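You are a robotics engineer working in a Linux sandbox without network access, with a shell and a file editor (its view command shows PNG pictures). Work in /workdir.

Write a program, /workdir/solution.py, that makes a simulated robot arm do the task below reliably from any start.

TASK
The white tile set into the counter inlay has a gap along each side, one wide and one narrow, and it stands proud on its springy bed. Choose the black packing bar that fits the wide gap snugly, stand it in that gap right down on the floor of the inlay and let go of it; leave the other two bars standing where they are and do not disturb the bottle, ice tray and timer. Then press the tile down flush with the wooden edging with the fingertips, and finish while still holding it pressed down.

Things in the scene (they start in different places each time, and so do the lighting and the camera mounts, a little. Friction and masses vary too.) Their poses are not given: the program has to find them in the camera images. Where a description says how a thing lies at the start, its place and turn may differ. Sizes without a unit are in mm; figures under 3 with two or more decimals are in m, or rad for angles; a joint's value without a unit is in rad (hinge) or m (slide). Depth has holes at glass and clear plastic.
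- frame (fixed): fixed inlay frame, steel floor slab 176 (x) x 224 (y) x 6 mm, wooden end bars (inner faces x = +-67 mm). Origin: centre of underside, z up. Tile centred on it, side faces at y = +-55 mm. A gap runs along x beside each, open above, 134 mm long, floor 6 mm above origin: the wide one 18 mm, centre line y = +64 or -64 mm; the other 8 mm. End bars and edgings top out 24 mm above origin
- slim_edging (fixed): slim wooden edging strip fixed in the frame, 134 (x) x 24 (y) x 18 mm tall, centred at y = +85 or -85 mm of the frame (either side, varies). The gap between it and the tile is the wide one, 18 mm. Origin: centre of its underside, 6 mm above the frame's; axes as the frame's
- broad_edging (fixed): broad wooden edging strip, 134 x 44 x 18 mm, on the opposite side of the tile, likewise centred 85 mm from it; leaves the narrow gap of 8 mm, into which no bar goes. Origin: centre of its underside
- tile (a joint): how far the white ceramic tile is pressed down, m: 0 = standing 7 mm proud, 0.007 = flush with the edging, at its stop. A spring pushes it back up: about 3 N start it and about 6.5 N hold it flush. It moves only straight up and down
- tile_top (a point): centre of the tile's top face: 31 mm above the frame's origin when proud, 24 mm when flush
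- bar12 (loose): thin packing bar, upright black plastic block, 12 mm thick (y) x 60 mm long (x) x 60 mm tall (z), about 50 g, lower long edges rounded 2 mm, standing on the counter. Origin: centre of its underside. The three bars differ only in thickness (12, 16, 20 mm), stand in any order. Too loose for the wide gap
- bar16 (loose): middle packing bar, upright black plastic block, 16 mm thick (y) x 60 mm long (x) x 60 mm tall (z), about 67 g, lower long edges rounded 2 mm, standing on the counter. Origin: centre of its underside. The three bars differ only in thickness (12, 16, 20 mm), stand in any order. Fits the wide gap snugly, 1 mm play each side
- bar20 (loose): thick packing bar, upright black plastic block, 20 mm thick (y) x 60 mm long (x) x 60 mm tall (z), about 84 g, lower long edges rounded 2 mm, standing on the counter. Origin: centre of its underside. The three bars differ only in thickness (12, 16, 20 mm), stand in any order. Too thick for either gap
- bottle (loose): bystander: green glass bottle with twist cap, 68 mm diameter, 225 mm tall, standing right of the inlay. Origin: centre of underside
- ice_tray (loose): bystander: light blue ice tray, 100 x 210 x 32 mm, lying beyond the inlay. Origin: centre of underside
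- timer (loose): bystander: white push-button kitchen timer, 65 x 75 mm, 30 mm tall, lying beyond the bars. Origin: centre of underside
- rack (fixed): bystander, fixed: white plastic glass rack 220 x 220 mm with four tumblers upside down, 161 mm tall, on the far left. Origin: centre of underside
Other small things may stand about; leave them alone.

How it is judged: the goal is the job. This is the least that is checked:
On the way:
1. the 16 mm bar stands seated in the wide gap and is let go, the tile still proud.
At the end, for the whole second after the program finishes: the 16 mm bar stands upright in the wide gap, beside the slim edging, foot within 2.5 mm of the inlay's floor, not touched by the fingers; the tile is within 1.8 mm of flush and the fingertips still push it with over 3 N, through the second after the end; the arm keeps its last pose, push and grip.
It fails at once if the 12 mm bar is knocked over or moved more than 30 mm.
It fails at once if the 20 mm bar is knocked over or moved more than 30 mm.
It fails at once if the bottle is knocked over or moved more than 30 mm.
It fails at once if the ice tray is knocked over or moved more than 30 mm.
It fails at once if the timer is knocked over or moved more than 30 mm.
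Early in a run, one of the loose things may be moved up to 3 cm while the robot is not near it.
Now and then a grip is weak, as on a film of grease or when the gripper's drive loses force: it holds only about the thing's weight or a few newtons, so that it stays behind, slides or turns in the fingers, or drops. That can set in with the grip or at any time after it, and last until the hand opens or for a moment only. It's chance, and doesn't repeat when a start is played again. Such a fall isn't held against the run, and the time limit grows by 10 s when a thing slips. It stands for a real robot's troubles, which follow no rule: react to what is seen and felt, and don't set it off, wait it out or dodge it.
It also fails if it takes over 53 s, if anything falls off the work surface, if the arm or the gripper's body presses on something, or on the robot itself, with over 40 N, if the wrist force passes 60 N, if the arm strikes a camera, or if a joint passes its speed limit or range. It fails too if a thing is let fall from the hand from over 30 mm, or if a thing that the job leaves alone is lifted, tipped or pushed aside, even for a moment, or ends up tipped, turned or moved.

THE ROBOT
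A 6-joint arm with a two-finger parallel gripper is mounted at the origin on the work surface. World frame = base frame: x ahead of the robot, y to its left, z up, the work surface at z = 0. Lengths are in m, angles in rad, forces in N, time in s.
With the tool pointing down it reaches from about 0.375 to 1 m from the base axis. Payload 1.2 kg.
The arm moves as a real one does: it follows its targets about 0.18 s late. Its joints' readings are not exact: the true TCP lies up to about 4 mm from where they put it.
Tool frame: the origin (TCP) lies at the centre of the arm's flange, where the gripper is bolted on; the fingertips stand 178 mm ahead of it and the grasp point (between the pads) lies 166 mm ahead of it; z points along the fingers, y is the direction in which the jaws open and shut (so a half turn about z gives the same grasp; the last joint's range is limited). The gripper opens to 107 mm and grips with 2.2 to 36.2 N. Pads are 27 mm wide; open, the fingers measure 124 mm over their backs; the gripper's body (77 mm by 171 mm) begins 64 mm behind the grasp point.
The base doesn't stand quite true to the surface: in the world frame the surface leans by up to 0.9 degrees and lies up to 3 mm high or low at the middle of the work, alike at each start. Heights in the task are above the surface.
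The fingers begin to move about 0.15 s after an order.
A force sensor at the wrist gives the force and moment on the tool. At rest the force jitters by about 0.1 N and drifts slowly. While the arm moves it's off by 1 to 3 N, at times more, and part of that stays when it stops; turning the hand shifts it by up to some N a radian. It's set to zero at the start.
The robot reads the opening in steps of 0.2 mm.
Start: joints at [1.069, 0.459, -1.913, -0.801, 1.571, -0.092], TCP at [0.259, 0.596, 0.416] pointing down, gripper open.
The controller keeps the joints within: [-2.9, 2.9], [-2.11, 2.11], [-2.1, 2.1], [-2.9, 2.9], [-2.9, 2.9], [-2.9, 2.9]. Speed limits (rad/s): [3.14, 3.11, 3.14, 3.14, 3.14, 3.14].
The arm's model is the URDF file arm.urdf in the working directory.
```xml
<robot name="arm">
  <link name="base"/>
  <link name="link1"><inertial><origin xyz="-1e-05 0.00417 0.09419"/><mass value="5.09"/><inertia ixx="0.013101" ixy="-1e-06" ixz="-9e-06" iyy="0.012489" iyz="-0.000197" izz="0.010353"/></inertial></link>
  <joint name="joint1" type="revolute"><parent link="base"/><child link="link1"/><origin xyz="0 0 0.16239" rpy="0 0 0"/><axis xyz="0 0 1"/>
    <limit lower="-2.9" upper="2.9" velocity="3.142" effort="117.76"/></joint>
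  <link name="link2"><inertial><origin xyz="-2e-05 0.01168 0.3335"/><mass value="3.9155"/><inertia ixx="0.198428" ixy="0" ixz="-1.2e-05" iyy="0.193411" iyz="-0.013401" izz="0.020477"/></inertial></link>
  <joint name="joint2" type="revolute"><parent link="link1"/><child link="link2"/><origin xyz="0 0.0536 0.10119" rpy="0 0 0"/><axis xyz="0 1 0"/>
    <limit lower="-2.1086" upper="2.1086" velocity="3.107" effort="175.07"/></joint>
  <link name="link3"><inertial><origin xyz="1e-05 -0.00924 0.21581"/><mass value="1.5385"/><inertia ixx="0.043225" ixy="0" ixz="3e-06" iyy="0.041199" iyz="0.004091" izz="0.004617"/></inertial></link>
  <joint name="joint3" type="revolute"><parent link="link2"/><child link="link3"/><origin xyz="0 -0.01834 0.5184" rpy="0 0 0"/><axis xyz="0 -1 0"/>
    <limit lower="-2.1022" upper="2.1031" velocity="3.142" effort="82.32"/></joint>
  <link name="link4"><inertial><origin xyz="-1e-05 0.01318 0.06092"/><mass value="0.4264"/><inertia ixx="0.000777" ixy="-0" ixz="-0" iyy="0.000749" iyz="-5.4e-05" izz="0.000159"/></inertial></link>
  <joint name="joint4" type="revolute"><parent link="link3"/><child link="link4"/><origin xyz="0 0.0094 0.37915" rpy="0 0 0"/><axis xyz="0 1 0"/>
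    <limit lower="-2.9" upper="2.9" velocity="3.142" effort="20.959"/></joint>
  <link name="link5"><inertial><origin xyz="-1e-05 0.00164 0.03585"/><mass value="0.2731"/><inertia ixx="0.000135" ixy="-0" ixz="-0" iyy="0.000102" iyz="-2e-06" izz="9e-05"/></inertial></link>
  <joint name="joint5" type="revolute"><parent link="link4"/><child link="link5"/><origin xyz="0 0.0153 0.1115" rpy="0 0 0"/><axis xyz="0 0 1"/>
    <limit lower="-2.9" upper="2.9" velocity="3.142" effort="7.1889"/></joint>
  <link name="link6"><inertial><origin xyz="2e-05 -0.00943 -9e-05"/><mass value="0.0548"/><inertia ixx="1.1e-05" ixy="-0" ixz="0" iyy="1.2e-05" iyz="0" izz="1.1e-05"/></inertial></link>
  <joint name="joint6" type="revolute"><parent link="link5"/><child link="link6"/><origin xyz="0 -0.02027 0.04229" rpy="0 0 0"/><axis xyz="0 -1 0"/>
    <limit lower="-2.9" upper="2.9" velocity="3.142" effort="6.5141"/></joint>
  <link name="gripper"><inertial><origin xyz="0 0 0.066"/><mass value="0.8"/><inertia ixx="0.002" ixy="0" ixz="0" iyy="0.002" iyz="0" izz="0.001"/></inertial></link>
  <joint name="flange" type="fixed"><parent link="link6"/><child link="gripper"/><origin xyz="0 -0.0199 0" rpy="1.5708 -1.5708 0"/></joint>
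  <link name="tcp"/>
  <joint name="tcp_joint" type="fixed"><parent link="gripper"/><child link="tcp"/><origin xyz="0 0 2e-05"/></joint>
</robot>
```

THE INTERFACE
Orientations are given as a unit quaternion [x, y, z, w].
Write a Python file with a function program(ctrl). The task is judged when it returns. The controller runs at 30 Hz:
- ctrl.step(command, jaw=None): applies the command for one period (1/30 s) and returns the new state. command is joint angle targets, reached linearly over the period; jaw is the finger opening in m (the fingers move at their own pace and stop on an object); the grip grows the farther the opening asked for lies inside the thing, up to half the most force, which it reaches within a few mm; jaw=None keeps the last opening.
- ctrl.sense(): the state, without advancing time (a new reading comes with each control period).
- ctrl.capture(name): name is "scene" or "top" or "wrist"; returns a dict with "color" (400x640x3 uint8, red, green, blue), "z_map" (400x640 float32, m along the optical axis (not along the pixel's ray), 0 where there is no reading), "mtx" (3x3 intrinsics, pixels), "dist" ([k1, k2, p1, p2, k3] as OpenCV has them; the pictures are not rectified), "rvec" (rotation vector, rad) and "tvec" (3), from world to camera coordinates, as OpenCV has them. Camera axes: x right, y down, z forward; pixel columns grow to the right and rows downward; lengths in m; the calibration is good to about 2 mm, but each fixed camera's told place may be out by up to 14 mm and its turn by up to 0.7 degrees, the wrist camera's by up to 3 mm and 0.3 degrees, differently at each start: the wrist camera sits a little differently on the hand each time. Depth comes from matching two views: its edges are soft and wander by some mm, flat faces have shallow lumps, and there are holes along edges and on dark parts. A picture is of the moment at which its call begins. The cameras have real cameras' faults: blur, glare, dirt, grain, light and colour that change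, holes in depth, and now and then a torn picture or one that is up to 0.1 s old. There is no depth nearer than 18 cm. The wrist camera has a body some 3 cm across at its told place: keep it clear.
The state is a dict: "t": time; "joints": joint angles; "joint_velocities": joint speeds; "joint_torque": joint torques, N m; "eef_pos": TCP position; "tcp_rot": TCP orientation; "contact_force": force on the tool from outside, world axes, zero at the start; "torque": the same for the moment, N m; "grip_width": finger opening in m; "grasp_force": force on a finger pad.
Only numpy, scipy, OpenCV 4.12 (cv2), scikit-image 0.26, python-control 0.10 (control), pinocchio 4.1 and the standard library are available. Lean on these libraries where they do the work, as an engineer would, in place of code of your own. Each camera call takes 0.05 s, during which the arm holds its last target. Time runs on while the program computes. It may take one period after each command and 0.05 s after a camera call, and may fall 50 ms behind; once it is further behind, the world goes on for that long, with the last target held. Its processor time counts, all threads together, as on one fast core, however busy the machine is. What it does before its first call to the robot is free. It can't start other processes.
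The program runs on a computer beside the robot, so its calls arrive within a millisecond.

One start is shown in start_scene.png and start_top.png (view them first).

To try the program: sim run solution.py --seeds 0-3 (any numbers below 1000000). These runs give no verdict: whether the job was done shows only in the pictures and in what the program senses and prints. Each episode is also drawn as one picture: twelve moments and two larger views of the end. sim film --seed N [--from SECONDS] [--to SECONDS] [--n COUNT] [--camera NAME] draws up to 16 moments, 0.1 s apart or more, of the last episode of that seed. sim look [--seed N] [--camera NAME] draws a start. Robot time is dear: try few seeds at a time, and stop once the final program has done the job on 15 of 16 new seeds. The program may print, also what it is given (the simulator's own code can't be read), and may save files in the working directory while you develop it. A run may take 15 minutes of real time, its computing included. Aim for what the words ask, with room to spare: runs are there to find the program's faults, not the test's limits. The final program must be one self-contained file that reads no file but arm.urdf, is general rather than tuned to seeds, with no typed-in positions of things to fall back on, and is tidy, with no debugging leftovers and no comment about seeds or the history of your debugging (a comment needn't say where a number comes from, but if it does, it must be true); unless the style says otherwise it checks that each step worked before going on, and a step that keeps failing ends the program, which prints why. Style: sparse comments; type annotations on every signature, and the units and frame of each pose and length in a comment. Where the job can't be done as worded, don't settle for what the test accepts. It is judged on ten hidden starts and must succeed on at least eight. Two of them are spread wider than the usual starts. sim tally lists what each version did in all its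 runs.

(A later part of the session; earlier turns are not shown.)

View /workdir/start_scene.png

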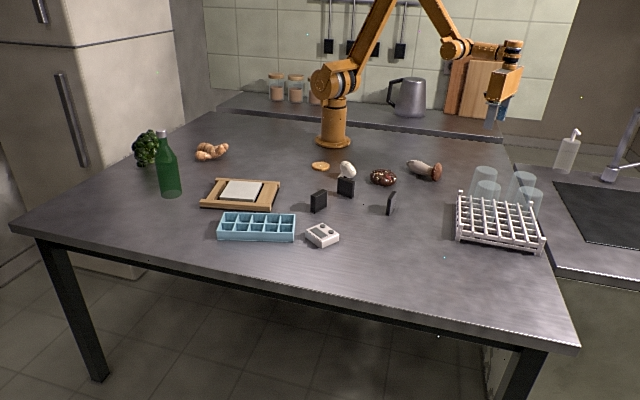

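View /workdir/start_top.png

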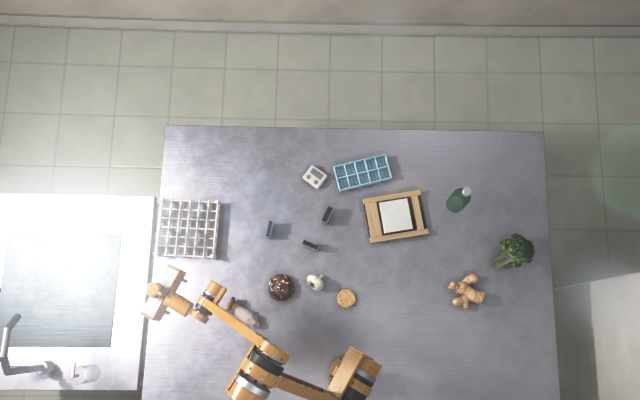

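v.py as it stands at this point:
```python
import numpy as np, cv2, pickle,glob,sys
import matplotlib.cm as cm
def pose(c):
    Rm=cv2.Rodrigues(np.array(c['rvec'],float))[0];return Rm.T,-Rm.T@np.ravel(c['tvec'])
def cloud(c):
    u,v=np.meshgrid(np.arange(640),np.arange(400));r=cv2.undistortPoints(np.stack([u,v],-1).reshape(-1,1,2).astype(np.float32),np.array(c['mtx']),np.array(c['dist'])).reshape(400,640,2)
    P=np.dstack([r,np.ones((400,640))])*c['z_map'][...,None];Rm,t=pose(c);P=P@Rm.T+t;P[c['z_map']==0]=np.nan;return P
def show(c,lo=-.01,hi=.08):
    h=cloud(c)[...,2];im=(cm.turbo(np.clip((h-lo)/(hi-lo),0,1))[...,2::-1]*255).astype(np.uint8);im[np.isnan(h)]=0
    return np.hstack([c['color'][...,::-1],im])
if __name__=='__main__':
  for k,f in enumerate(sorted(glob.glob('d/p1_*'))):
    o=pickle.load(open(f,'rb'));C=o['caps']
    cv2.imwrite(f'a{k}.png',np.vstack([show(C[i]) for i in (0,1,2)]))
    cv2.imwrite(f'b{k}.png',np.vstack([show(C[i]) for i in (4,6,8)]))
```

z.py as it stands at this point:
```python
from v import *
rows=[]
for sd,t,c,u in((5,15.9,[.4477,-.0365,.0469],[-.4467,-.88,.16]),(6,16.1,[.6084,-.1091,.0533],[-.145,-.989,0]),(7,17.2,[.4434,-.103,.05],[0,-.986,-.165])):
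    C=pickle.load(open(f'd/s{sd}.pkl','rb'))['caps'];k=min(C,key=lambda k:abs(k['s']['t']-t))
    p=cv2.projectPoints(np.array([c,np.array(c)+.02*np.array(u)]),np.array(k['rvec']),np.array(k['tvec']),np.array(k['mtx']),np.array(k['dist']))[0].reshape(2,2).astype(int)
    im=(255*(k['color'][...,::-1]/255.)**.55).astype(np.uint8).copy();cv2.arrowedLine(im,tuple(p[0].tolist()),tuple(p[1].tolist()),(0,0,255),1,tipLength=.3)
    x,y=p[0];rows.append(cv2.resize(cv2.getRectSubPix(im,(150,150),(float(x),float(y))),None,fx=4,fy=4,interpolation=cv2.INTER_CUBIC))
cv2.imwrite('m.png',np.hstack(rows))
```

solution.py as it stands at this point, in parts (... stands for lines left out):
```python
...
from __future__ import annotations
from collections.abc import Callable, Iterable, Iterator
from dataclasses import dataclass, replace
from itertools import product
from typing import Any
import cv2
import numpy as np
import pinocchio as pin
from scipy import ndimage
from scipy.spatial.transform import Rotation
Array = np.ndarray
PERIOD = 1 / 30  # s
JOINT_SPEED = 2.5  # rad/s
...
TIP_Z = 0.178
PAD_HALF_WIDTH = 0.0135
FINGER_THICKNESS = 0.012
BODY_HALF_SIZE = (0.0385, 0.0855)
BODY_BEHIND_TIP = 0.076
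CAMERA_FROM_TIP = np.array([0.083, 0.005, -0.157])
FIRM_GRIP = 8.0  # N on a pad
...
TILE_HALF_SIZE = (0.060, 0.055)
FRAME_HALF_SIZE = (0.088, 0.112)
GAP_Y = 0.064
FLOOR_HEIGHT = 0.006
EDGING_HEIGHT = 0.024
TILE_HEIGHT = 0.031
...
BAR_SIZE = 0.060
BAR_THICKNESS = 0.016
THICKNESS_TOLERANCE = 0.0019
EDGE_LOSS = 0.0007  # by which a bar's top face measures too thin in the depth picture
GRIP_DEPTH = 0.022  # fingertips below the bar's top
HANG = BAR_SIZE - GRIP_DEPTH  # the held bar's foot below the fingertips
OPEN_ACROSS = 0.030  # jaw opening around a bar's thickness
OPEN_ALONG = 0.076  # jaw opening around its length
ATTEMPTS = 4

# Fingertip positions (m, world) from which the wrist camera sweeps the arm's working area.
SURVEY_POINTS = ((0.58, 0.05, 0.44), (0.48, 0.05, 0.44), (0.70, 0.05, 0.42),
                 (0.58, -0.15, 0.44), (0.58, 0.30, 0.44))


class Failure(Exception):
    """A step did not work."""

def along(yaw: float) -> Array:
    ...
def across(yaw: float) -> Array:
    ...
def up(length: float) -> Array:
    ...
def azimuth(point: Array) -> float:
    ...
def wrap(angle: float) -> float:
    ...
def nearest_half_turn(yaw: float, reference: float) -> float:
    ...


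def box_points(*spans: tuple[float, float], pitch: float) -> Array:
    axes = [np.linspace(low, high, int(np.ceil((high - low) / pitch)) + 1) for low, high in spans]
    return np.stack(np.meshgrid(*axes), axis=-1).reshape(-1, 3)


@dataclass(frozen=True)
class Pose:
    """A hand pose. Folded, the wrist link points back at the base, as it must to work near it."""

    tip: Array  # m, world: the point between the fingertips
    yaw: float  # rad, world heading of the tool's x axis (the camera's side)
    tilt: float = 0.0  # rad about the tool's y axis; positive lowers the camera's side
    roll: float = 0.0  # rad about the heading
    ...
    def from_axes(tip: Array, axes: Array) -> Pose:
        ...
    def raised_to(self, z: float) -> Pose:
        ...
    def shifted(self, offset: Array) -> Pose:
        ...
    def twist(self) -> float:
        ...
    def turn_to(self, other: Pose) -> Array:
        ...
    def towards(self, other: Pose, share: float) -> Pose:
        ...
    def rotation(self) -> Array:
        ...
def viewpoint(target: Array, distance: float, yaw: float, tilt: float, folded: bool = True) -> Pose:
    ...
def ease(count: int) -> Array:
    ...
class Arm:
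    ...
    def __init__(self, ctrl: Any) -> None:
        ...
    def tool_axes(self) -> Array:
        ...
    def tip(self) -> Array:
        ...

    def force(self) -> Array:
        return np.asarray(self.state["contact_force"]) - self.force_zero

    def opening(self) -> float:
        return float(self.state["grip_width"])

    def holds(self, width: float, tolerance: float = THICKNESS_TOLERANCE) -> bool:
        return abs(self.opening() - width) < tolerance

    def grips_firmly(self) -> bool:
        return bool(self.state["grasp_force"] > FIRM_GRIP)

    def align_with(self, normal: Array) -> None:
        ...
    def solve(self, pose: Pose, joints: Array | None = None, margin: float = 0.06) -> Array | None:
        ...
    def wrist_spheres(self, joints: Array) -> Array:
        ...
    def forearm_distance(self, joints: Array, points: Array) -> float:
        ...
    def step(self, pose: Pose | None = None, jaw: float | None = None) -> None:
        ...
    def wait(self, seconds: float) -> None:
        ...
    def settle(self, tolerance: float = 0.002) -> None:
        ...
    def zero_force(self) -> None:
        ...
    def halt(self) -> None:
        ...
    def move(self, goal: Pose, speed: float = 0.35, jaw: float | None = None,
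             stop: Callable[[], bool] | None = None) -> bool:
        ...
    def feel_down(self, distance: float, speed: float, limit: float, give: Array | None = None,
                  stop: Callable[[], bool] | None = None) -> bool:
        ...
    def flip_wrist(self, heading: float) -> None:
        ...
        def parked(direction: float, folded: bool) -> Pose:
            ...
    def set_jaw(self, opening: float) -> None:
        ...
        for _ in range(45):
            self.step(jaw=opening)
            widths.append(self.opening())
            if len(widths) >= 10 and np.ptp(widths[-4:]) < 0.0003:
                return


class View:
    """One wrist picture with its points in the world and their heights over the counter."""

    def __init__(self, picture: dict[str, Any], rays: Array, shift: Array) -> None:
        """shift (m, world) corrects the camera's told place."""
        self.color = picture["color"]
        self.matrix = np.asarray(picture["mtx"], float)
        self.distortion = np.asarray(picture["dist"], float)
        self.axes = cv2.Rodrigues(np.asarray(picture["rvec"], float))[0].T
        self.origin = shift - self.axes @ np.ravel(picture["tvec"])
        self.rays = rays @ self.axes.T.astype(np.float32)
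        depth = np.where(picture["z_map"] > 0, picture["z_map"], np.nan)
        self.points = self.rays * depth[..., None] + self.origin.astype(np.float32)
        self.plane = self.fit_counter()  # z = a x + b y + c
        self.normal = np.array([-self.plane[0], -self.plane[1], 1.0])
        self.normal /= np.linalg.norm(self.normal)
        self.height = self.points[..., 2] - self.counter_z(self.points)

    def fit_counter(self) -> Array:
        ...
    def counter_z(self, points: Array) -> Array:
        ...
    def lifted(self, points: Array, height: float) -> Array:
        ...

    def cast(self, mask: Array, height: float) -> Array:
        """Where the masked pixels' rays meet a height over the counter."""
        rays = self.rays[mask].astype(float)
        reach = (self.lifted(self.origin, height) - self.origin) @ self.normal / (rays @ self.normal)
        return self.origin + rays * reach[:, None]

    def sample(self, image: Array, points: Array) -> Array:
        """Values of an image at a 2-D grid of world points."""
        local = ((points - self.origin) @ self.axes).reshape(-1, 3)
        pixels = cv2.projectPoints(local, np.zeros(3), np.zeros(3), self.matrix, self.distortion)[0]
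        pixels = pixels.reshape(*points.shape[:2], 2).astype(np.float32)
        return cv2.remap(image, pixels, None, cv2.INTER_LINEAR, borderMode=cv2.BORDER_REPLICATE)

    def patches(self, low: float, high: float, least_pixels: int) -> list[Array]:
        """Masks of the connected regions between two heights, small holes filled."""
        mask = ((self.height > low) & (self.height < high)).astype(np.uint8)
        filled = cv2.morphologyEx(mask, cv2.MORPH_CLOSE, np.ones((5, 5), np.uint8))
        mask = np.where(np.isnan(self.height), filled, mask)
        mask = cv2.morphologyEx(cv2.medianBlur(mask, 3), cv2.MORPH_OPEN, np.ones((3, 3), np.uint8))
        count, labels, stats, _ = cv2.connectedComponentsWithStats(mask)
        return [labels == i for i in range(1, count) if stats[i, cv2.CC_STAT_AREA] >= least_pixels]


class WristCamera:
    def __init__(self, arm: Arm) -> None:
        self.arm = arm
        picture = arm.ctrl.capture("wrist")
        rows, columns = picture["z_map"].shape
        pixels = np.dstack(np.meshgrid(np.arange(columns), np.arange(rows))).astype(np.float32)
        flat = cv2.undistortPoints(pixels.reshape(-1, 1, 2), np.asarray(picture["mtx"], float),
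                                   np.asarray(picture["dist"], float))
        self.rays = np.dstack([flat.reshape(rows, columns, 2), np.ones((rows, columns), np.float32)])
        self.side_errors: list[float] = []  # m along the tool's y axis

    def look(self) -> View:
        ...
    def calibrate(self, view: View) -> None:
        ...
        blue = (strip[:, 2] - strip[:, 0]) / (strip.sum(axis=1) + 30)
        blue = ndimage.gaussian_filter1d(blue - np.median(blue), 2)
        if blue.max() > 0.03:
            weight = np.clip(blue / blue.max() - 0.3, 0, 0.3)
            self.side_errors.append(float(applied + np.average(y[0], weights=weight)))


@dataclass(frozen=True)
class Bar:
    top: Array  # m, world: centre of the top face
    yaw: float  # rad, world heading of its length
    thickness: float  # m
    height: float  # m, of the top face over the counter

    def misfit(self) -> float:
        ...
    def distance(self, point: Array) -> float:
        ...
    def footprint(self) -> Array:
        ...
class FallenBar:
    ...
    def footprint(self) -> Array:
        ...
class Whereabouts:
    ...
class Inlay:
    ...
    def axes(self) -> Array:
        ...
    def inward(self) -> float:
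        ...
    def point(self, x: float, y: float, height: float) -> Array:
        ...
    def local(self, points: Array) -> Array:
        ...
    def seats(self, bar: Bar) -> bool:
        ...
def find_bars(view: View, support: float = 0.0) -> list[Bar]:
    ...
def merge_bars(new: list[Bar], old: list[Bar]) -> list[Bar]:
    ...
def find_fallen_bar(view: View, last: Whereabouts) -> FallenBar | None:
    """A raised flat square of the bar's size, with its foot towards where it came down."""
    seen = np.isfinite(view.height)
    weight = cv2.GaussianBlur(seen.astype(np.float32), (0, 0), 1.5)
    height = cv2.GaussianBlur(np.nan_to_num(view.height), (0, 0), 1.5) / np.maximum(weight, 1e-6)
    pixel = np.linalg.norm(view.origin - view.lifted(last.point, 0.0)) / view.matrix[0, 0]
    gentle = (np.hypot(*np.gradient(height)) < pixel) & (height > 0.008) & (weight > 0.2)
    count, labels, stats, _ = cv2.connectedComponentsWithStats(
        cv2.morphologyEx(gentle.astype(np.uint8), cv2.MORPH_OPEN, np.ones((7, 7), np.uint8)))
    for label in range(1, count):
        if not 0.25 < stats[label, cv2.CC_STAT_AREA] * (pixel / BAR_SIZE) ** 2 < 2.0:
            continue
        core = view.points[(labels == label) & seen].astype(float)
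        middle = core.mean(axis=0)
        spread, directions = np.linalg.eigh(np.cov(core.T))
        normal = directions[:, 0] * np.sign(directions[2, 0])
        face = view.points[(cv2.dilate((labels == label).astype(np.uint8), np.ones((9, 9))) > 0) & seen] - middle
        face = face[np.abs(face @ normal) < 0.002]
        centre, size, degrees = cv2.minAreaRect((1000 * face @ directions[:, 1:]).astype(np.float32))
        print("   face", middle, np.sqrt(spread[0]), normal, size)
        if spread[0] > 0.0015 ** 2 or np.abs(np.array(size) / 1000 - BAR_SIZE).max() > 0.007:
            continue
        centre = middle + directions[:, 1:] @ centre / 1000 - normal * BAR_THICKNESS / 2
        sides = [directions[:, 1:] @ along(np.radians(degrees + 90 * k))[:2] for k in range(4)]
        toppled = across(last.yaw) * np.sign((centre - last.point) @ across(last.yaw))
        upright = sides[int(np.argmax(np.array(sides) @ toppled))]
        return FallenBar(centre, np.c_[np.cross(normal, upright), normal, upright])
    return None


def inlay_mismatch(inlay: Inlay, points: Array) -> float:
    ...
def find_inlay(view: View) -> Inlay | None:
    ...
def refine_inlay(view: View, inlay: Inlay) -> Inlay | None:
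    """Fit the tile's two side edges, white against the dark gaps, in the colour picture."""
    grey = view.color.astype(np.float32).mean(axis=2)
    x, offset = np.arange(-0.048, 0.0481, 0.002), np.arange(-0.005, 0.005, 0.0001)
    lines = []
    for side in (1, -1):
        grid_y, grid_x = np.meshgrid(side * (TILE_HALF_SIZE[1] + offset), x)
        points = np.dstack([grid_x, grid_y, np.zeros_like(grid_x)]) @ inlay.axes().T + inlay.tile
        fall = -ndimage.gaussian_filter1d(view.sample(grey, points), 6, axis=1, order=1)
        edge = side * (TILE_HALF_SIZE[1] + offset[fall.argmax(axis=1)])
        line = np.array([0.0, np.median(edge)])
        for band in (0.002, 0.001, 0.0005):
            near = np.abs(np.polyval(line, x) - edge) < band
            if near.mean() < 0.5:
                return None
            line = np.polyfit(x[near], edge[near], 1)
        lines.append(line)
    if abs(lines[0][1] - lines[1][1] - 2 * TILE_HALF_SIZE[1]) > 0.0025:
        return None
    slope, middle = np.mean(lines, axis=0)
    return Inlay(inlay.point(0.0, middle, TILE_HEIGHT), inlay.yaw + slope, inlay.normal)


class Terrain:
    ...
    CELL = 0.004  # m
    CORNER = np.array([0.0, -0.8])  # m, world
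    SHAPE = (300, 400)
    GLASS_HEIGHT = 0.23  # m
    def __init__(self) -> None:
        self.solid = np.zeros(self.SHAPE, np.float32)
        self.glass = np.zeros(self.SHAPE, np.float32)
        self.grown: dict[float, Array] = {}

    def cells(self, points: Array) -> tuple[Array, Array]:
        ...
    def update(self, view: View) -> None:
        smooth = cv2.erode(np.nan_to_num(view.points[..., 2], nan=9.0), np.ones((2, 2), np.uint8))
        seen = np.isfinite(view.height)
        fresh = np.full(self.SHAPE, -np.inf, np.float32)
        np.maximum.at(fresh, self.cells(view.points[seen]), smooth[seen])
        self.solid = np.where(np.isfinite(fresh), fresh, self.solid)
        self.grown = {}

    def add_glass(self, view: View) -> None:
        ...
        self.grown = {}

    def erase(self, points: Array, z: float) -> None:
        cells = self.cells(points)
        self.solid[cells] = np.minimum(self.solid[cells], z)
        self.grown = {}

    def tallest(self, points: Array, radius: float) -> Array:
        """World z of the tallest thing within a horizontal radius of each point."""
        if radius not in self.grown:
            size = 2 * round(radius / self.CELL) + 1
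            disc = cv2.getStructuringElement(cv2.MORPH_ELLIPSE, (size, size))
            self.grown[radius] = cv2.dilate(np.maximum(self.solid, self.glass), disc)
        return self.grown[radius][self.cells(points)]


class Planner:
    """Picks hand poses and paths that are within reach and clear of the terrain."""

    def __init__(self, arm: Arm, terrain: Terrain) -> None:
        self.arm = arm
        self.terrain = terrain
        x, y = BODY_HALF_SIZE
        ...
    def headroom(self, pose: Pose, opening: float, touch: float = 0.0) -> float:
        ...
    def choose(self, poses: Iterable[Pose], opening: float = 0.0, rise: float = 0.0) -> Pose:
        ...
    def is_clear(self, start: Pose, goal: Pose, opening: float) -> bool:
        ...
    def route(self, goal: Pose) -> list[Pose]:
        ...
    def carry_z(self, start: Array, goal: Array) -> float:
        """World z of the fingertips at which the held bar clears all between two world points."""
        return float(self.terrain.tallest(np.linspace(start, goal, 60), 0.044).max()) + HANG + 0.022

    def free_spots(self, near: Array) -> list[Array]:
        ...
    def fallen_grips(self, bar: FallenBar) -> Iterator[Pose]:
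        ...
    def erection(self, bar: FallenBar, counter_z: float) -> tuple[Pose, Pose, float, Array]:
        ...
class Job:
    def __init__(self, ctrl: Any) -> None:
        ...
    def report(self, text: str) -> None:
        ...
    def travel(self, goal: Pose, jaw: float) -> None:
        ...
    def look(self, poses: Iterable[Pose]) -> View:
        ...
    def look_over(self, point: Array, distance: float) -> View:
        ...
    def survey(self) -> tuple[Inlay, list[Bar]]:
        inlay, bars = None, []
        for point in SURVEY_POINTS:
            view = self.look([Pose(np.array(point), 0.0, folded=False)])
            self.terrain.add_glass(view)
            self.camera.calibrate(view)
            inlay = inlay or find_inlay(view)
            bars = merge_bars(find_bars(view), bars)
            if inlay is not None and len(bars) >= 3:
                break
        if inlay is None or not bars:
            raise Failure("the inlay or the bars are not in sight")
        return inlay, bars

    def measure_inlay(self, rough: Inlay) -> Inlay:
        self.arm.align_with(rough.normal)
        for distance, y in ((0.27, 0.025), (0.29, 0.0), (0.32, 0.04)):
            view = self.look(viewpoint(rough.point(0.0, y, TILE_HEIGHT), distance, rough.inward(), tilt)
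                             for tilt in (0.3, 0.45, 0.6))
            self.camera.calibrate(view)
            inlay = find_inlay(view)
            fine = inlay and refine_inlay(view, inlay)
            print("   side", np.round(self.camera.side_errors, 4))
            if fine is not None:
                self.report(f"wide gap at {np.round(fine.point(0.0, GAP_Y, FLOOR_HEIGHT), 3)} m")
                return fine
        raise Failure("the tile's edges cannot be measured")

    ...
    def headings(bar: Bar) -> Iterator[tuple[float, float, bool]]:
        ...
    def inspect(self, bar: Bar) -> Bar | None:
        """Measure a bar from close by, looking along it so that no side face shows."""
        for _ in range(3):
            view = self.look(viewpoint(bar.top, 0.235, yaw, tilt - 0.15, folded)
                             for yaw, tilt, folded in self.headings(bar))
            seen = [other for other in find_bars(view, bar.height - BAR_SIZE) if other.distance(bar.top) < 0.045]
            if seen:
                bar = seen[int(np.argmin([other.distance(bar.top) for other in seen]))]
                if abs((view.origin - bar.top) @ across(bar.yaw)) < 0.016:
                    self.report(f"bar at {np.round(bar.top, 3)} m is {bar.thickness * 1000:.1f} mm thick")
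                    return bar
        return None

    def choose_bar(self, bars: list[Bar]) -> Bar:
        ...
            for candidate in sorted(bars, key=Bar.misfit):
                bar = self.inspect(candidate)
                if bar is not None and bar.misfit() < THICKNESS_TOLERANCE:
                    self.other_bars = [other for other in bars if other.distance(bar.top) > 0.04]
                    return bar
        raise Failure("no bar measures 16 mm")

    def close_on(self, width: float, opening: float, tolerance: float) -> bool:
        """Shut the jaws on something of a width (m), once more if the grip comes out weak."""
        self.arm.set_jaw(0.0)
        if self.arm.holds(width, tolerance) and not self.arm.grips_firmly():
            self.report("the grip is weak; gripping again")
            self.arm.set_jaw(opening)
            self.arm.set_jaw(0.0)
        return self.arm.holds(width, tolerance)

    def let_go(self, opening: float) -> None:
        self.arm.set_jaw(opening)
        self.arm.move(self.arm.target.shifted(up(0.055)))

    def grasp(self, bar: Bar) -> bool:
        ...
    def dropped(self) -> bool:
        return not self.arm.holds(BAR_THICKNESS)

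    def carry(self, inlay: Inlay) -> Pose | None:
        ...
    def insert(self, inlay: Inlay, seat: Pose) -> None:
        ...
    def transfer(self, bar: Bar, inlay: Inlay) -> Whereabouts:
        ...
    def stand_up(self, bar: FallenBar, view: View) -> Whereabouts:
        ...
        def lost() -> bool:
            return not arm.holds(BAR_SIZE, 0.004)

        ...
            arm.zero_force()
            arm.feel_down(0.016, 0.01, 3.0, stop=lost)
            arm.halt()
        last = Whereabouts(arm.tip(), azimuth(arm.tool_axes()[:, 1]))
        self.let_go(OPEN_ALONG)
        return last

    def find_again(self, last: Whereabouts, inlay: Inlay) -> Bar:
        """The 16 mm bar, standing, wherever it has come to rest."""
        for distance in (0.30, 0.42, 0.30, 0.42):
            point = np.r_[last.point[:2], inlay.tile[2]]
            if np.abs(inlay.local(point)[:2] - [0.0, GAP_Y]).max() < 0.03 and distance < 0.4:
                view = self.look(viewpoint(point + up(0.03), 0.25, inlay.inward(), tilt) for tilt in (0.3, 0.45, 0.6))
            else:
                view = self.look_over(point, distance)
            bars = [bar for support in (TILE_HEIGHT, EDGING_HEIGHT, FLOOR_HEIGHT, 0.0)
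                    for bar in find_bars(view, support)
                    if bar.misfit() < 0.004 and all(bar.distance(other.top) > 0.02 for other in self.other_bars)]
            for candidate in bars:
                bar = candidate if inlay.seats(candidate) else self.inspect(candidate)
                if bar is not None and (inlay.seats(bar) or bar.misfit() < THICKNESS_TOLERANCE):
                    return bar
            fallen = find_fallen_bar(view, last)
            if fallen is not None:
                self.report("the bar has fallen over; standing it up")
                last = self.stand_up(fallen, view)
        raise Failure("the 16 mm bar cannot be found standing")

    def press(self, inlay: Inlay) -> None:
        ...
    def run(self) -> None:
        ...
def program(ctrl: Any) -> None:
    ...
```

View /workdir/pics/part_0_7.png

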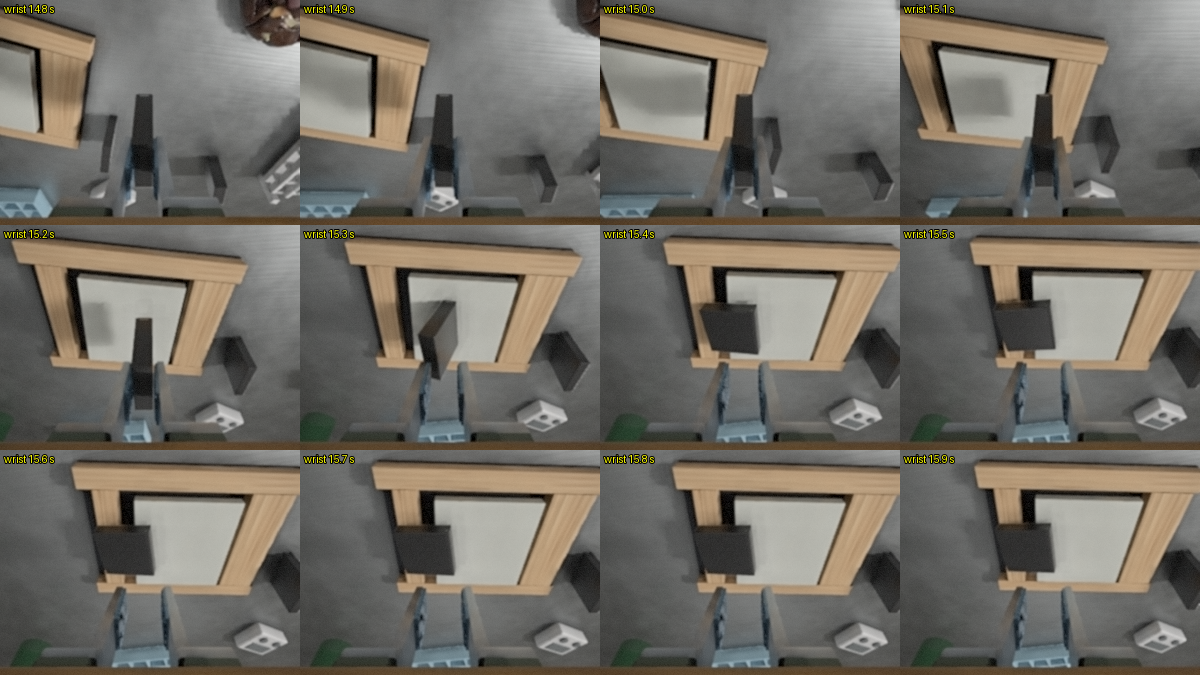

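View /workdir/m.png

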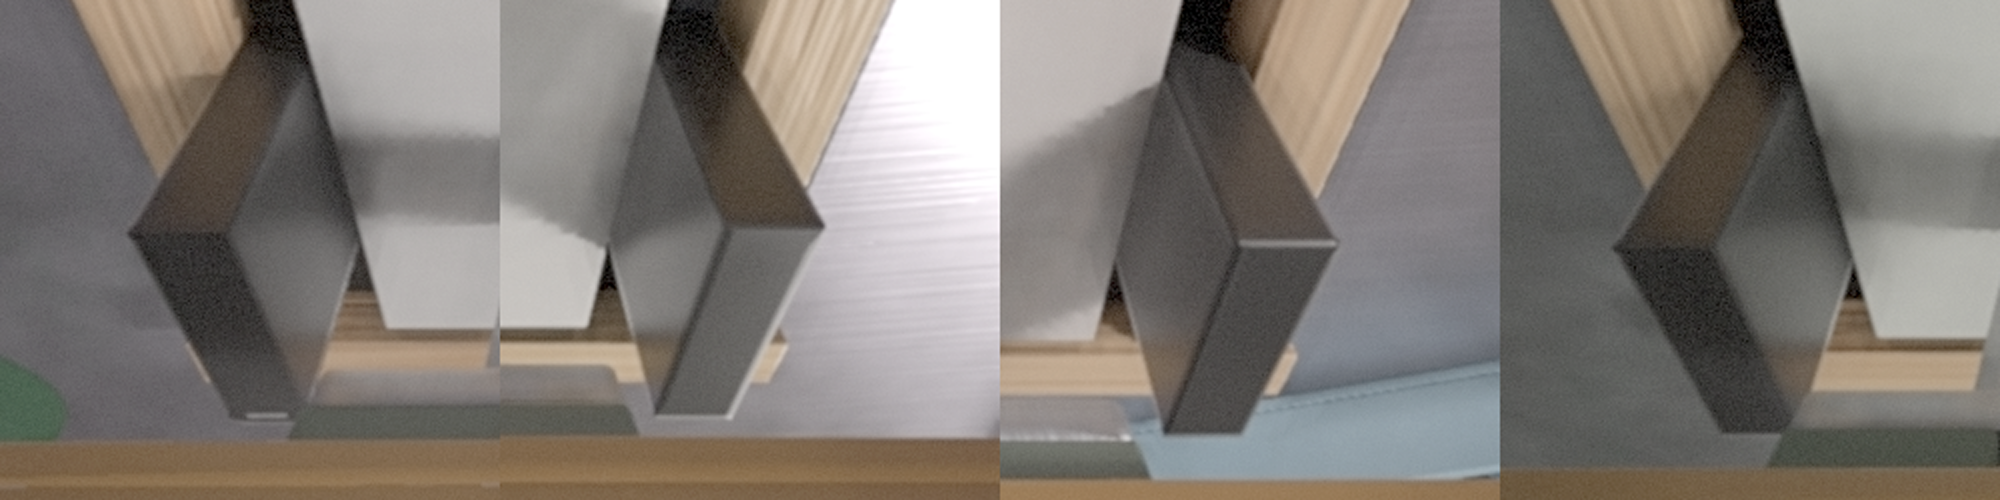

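```bash
cd /workdir; cat > cal.py <<'E'
from v import *
import solution as S, matplotlib; matplotlib.use('Agg'); import matplotlib.pyplot as plt
from scipy.spatial.transform import Rotation as R
from scipy import ndimage
fig,ax=plt.subplots(4,7,figsize=(22,12))
for k,sd in enumerate(range(1,8)):
    C=pickle.load(open(f'd/s{sd}.pkl','rb'))['caps'];G=[]
    for c in C[1:]:
        s=c['s']
        if s['grip_width']>.002:continue
        y,z=np.meshgrid(np.arange(-.012,.012,.0002),.178-np.arange(.008,.020,.001))
        P=np.dstack([np.full_like(y,.0135),y,z])@R.from_quat(s['tcp_rot']).as_matrix().T+s['eef_pos']
        px=cv2.projectPoints(P.reshape(-1,3),np.array(c['rvec']),np.array(c['tvec']),np.array(c['mtx']),np.array(c['dist']))[0].reshape(*y.shape,2).astype(np.float32)
        im=cv2.remap(c['color'],px,None,1);G.append(im);st=np.median(im.astype(float),0)
        b=(st[:,2]-st[:,0])/(st.sum(1)+30);ax[0,k].plot(y[0]*1000,ndimage.gaussian_filter1d(b-np.median(b),2));ax[0,k].grid(True)
    ax[1,k].imshow((np.vstack(G)/255)**.6,aspect='auto')
    class A: pass
    a=A();a.ctrl=A();a.ctrl.capture=lambda n:C[1];cam=S.WristCamera(a);v=S.View(C[1],cam.rays,np.zeros(3));T=S.Terrain();T.update(v);T.add_glass(v)
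    ax[2,k].imshow(np.maximum(T.solid,T.glass)[240:50:-1,380:40:-1],vmin=0,vmax=.12,cmap='turbo');ax[3,k].imshow(v.height,vmin=0,vmax=.08,cmap='turbo')
plt.tight_layout();plt.savefig('p.png',dpi=90)
E
python3 cal.py
```

View /workdir/p.png

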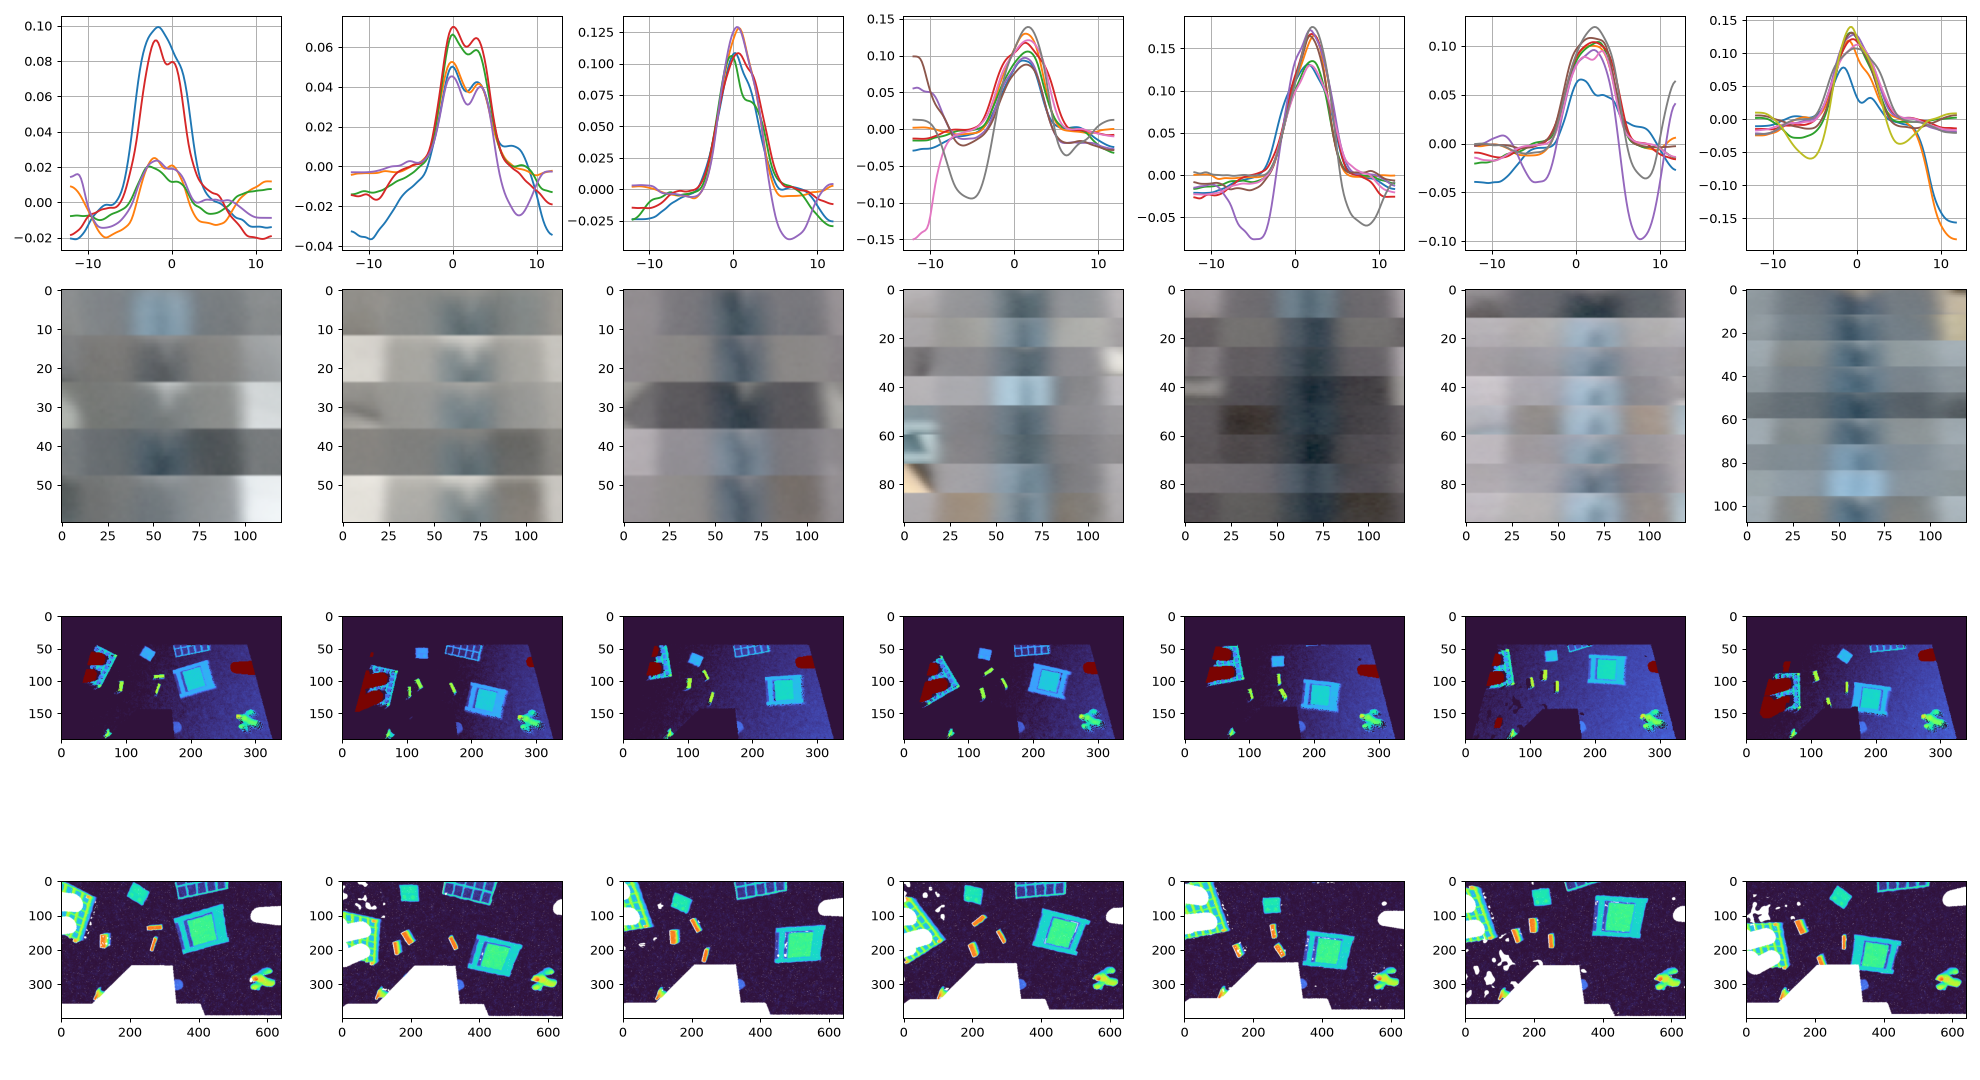

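```bash
cd /workdir; cat > ed.py <<'E'
import re
s=open('solution.py').read()
def between(a,b,new):
    global s
    i=s.index(a);j=s.index(b,i) if b else len(s);s=s[:i]+new+s[j:]
def rep(a,b):
    global s
    assert s.count(a)==1,a
    s=s.replace(a,b)
s=re.sub(r'\n *print\("   .*','',s)
rep("((0.58, 0.05, 0.44), (0.48, 0.05, 0.44), (0.70, 0.05, 0.42),","((0.55, 0.05, 0.44), (0.46, 0.05, 0.46), (0.70, 0.05, 0.42),")
rep("ATTEMPTS = 4\n","CLEAR_Z = 0.115  # world z at which the fingertips are over any standing bar\nATTEMPTS = 4\n")
between("        self.side_errors: list","@dataclass(frozen=True)\nclass Bar",'''        self.offsets = np.arange(-0.009, 0.009, 0.0002)  # m along the tool's y axis
        self.blueness = np.zeros_like(self.offsets)

    def look(self) -> View:
        self.arm.settle()
        self.arm.wait(0.1)
        picture = self.arm.ctrl.capture("wrist")
        if self.arm.opening() < 0.002:
            self.note_pads(picture)
        return View(picture, self.rays, -self.side_error() * self.arm.tool_axes()[:, 1])

    def note_pads(self, picture: dict[str, Any]) -> None:
        """The shut blue pads mark the tool's plane y = 0; add up where they appear."""
        y, z = np.meshgrid(self.offsets, TIP_Z - np.arange(0.010, 0.022, 0.001))
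        grid = np.dstack([np.full_like(y, PAD_HALF_WIDTH), y, z])
        points = grid @ self.arm.tool_axes().T + self.arm.state["eef_pos"]
        strip = np.median(sample(picture, picture["color"], points), axis=0)
        self.blueness += ndimage.gaussian_filter1d((strip[:, 2] - strip[:, 0]) / (strip.sum(axis=1) + 30), 2)

    def side_error(self) -> float:
        """How far (m) along the tool's y axis the told camera is from the true one."""
        blue = self.blueness - np.percentile(self.blueness, 35)
        if blue.max() < 0.015:
            return 0.0
        return float(np.average(self.offsets, weights=np.clip(blue / blue.max() - 0.25, 0.0, 0.25)))


''')
between("    def sample(self, image","    def patches(",'''    def grey_at(self, points: Array) -> Array:
        return sample(self.picture, self.picture["color"].astype(np.float32).mean(axis=2), points - self.shift)

''')
rep('''class View:''','''def sample(picture: dict[str, Any], image: Array, points: Array) -> Array:
    """Values of an image at a 2-D grid of world points, by the picture's told calibration."""
    calibration = (np.asarray(picture[key], float) for key in ("rvec", "tvec", "mtx", "dist"))
    pixels = cv2.projectPoints(points.reshape(-1, 3), *calibration)[0]
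    pixels = pixels.reshape(*points.shape[:2], 2).astype(np.float32)
    return cv2.remap(image, pixels, None, cv2.INTER_LINEAR, borderMode=cv2.BORDER_REPLICATE).astype(float)


class View:''')
rep('''        self.color = picture["color"]
        self.matrix = np.asarray(picture["mtx"], float)
        self.distortion = np.asarray(picture["dist"], float)
        self.axes = cv2''','''        self.picture = picture
        self.shift = shift
        self.focal_length = float(picture["mtx"][0][0])  # pixels
        axes = cv2''')
rep("shift - self.axes @","shift - axes @");rep("rays @ self.axes.T.astype","rays @ axes.T.astype")
rep("view.matrix[0, 0]","view.focal_length")
rep("    grey = view.color.astype(np.float32).mean(axis=2)\n","");rep("view.sample(grey, points)","view.grey_at(points)")
s=s.replace("            self.camera.calibrate(view)\n","")
rep("        self.solid = np.where(np.isfinite(fresh), fresh, self.solid)\n","        self.solid = np.where(np.isfinite(fresh), fresh, self.solid)\n        self.glass[np.isfinite(fresh)] = 0.0\n")
rep("self.grown: dict[float, Array]","self.grown: dict[tuple[float, bool], Array]")
between("    def tallest(","class Planner",'''    def tallest(self, points: Array, radius: float, glass: bool = True) -> Array:
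        """World z of the tallest thing within a horizontal radius (m) of each world point."""
        if (radius, glass) not in self.grown:
            size = 2 * round(radius / self.CELL) + 1
            disc = cv2.getStructuringElement(cv2.MORPH_ELLIPSE, (size, size))
            self.grown[radius, glass] = cv2.dilate(np.maximum(self.solid, self.glass) if glass else self.solid, disc)
        return self.grown[radius, glass][self.cells(points)]


''')
rep("        return float(self.terrain.tallest(np.linspace(start, goal, 60), 0.044).max()) + HANG + 0.022","        tops = self.terrain.tallest(np.linspace(start, goal, 60), 0.044, glass=False)\n        return float(tops.max()) + HANG + 0.022")
rep('''        for _ in range(3):
            view = self.look(viewpoint(bar.top, 0.235, yaw, tilt - 0.15, folded)''','''        for distance, steeper in ((0.235, 0.15), (0.25, 0.0), (0.27, 0.25)):
            view = self.look(viewpoint(bar.top, distance, yaw, tilt - steeper, folded)''')
rep("self.arm.move(self.arm.target.shifted(up(0.055)))","self.arm.move(self.arm.target.raised_to(CLEAR_Z))")
rep("return not self.arm.holds(BAR_THICKNESS)","return self.arm.opening() < BAR_THICKNESS - 0.003")
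rep("tolerance: float = THICKNESS_TOLERANCE) -> bool","tolerance: float) -> bool")
rep("return not arm.holds(BAR_SIZE, 0.004)","return arm.opening() < BAR_SIZE - 0.006")
between("    def find_again","            bars = [bar for support",'''    def look_for(self, last: Whereabouts, inlay: Inlay, distance: float) -> View:
        point = np.r_[last.point[:2], inlay.tile[2] + 0.025]
        if np.abs(inlay.local(point)[:2] - [0.0, GAP_Y]).max() < 0.03:
            return self.look(viewpoint(point, distance - 0.06, inlay.inward(), tilt) for tilt in (0.3, 0.45, 0.6))
        return self.look_over(point, distance)

    def find_again(self, last: Whereabouts, inlay: Inlay) -> Bar:
        """The 16 mm bar, standing, wherever it has come to rest."""
        distances = [0.31, 0.42, 0.35]
        for _ in range(2 * len(distances)):
            view = self.look_for(last, inlay, distances[0])
''')
rep('''                last = self.stand_up(fallen, view)
''','''                last = self.stand_up(fallen, view)
            else:
                distances.append(distances.pop(0))
''')
open('solution.py','w').write(s)
E
python3 ed.py
cat > sweep.py <<'E'
import numpy as np, pinocchio as pin, solution as S, sys, collections, io, contextlib
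from scipy.spatial.transform import Rotation as R
m=pin.buildModelFromUrdf('arm.urdf');d=m.createData();F=m.getFrameId('tcp')
class C:
    def __init__(s): s.q=np.array([1.069,.459,-1.913,-.801,1.571,-.092]);s.t=0;s.vmax=0;s.flips=0;s.low=9
    def sense(s):
        pin.framesForwardKinematics(m,d,s.q);M=d.oMf[F]
        return dict(t=s.t,joints=s.q,joint_velocities=np.zeros(6),eef_pos=M.translation.copy(),tcp_rot=R.from_matrix(M.rotation).as_quat(),contact_force=np.zeros(3),grip_width=.016,grasp_force=18)
    def step(s,q,jaw=None):
        s.vmax=max(s.vmax,abs(q-s.q).max()*30);s.flips+=q[4]*s.q[4]<0;s.q=q.copy();s.t+=1/30;st=s.sense()
        if abs(q[4])<.8:s.low=min(s.low,st['eef_pos'][2]+.178*d.oMf[F].rotation[2,2],st['eef_pos'][2])
        return st
class Cam:
    def __init__(s,arm):s.arm=arm
    def look(s):
        v=type('V',(),{})();v.origin=s.arm.tip()+s.arm.tool_axes()@S.CAMERA_FROM_TIP;return v
S.WristCamera=Cam;S.Terrain.update=lambda s,v:None;S.Terrain.add_glass=lambda s,v:None;S.Job.press_=S.Job.press
def trial(seed):
    g=np.random.default_rng(seed);c=C();j=S.Job(c);n=np.array([0,0,1.])
    inl=S.Inlay(np.array([g.uniform(.40,.70),g.uniform(-.33,-.03),.031]),g.uniform(-.8,.8)+np.pi*g.integers(2),n)
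    b=S.Bar(np.array([g.uniform(.39,.69),g.uniform(0,.42),.06]),g.uniform(-3.14,3.14),.016,.06)
    bars=[b]*3;S.find_inlay=lambda v:inl;S.refine_inlay=lambda v,i:i;S.find_bars=lambda v,s=0:bars
    j.terrain.solid[j.terrain.cells(b.footprint()+[0,-.08,0])]=.06
    st='survey';err=''
    try:
      with contextlib.redirect_stdout(io.StringIO()):
        j.survey();st='inlay';j.measure_inlay(inl);st='choose';j.choose_bar(bars);j.other_bars=[];st='transfer';last=j.transfer(b,inl)
        bars=[S.Bar(inl.point(0,.064,.066),inl.yaw,.016,.066)];st='again';j.find_again(last,inl);st='press';j.press(inl)
    except S.Failure as e:
        if 'flush' not in str(e):err=f'{st} {e}'
    return err,c.flips,round(c.vmax,2),round(c.low,2),round(c.t,1),np.hypot(*b.top[:2]).round(2),round(abs(S.wrap(2*(b.yaw-S.azimuth(b.top)))/2),2),inl.tile.round(2),round(S.wrap(inl.inward()-S.azimuth(inl.tile)-np.pi),2)
if __name__=='__main__':
    from multiprocessing import Pool
    r=Pool(4).map(trial,range(240))
    for x in r:
        if x[0] or x[1]>1:print(x)
    print(max(x[2] for x in r),min(x[3] for x in r))
E
OMP_NUM_THREADS=1 python3 sweep.py
```

```text
('', np.int64(3), np.float64(2.48), np.float64(0.37), 45.9, np.float64(0.74), 0.73, array([ 0.56, -0.23,  0.03]), 0.17)
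('', np.int64(3), np.float64(2.48), np.float64(0.37), 43.2, np.float64(0.72), 1.44, array([ 0.66, -0.24,  0.03]), 0.52)
('', np.int64(3), np.float64(2.48), np.float64(0.37), 42.4, np.float64(0.72), 1.52, array([ 0.47, -0.2 ,  0.03]), -0.25)
('press no suitable pose is within reach', np.int64(1), np.float64(2.48), np.float64(0.39), 17.8, np.float64(0.63), 1.3, array([ 0.4 , -0.07,  0.03]), -0.24)
('press no suitable pose is within reach', np.int64(1), np.float64(2.48), np.float64(0.39), 27.4, np.float64(0.51), 1.42, array([ 0.4 , -0.11,  0.03]), 0.01)
('transfer no suitable pose is within reach', np.int64(1), np.float64(2.48), np.float64(0.39), 10.2, np.float64(0.56), 0.49, array([ 0.62, -0.32,  0.03]), 1.25)
('', np.int64(3), np.float64(2.48), np.float64(0.37), 42.5, np.float64(0.72), 1.4, array([ 0.41, -0.17,  0.03]), 0.2)
('', np.int64(3), np.float64(2.48), np.float64(0.37), 45.6, np.float64(0.74), 0.9, array([ 0.46, -0.28,  0.03]), 0.81)
('', np.int64(3), np.float64(2.48), np.float64(0.37), 45.7, np.float64(0.73), 0.98, array([ 0.41, -0.19,  0.03]), 0.37)
('', np.int64(3), np.float64(2.48), np.float64(0.37), 42.8, np.float64(0.74), 1.25, array([ 0.48, -0.06,  0.03]), 0.63)
('', np.int64(3), np.float64(2.48), np.float64(0.37), 42.6, np.float64(0.73), 1.47, array([ 0.65, -0.15,  0.03]), -0.11)
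('transfer no suitable pose is within reach', np.int64(1), np.float64(2.48), np.float64(0.39), 9.7, np.float64(0.43), 1.25, array([ 0.4 , -0.05,  0.03]), -0.58)
('', np.int64(3), np.float64(2.48), np.float64(0.37), 46.5, np.float64(0.73), 0.88, array([ 0.41, -0.3 ,  0.03]), 0.87)
('', np.int64(3), np.float64(2.48), np.float64(0.37), 45.1, np.float64(0.71), 1.29, array([ 0.58, -0.25,  0.03]), 1.0)
('transfer no suitable pose is within reach', np.int64(1), np.float64(2.48), np.float64(0.39), 10.3, np.float64(0.67), 1.56, array([ 0.4 , -0.05,  0.03]), 0.58)
('', np.int64(3), np.float64(2.48), np.float64(0.37), 42.6, np.float64(0.74), 1.55, array([ 0.69, -0.1 ,  0.03]), 0.29)
('transfer no suitable pose is within reach', np.int64(1), np.float64(2.48), np.float64(0.39), 10.6, np.float64(0.65), 1.37, array([ 0.67, -0.29,  0.03]), 1.09)
('', np.int64(3), np.float64(2.48), np.float64(0.37), 44.2, np.float64(0.69), 1.34, array([ 0.64, -0.15,  0.03]), 0.16)
('', np.int64(3), np.float64(2.48), np.float64(0.37), 42.7, np.float64(0.73), 1.3, array([ 0.6 , -0.15,  0.03]), -0.54)
('', np.int64(3), np.float64(2.48), np.float64(0.37), 42.9, np.float64(0.75), 1.41, array([ 0.69, -0.13,  0.03]), -0.29)
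('inlay no suitable pose is within reach', np.int64(0), np.float64(1.41), 9, 2.5, np.float64(0.55), 0.34, array([ 0.67, -0.32,  0.03]), 1.23)
('transfer no suitable pose is within reach', np.int64(1), np.float64(2.48), np.float64(0.39), 10.3, np.float64(0.58), 0.04, array([ 0.67, -0.28,  0.03]), 1.03)
2.5 0.37
```

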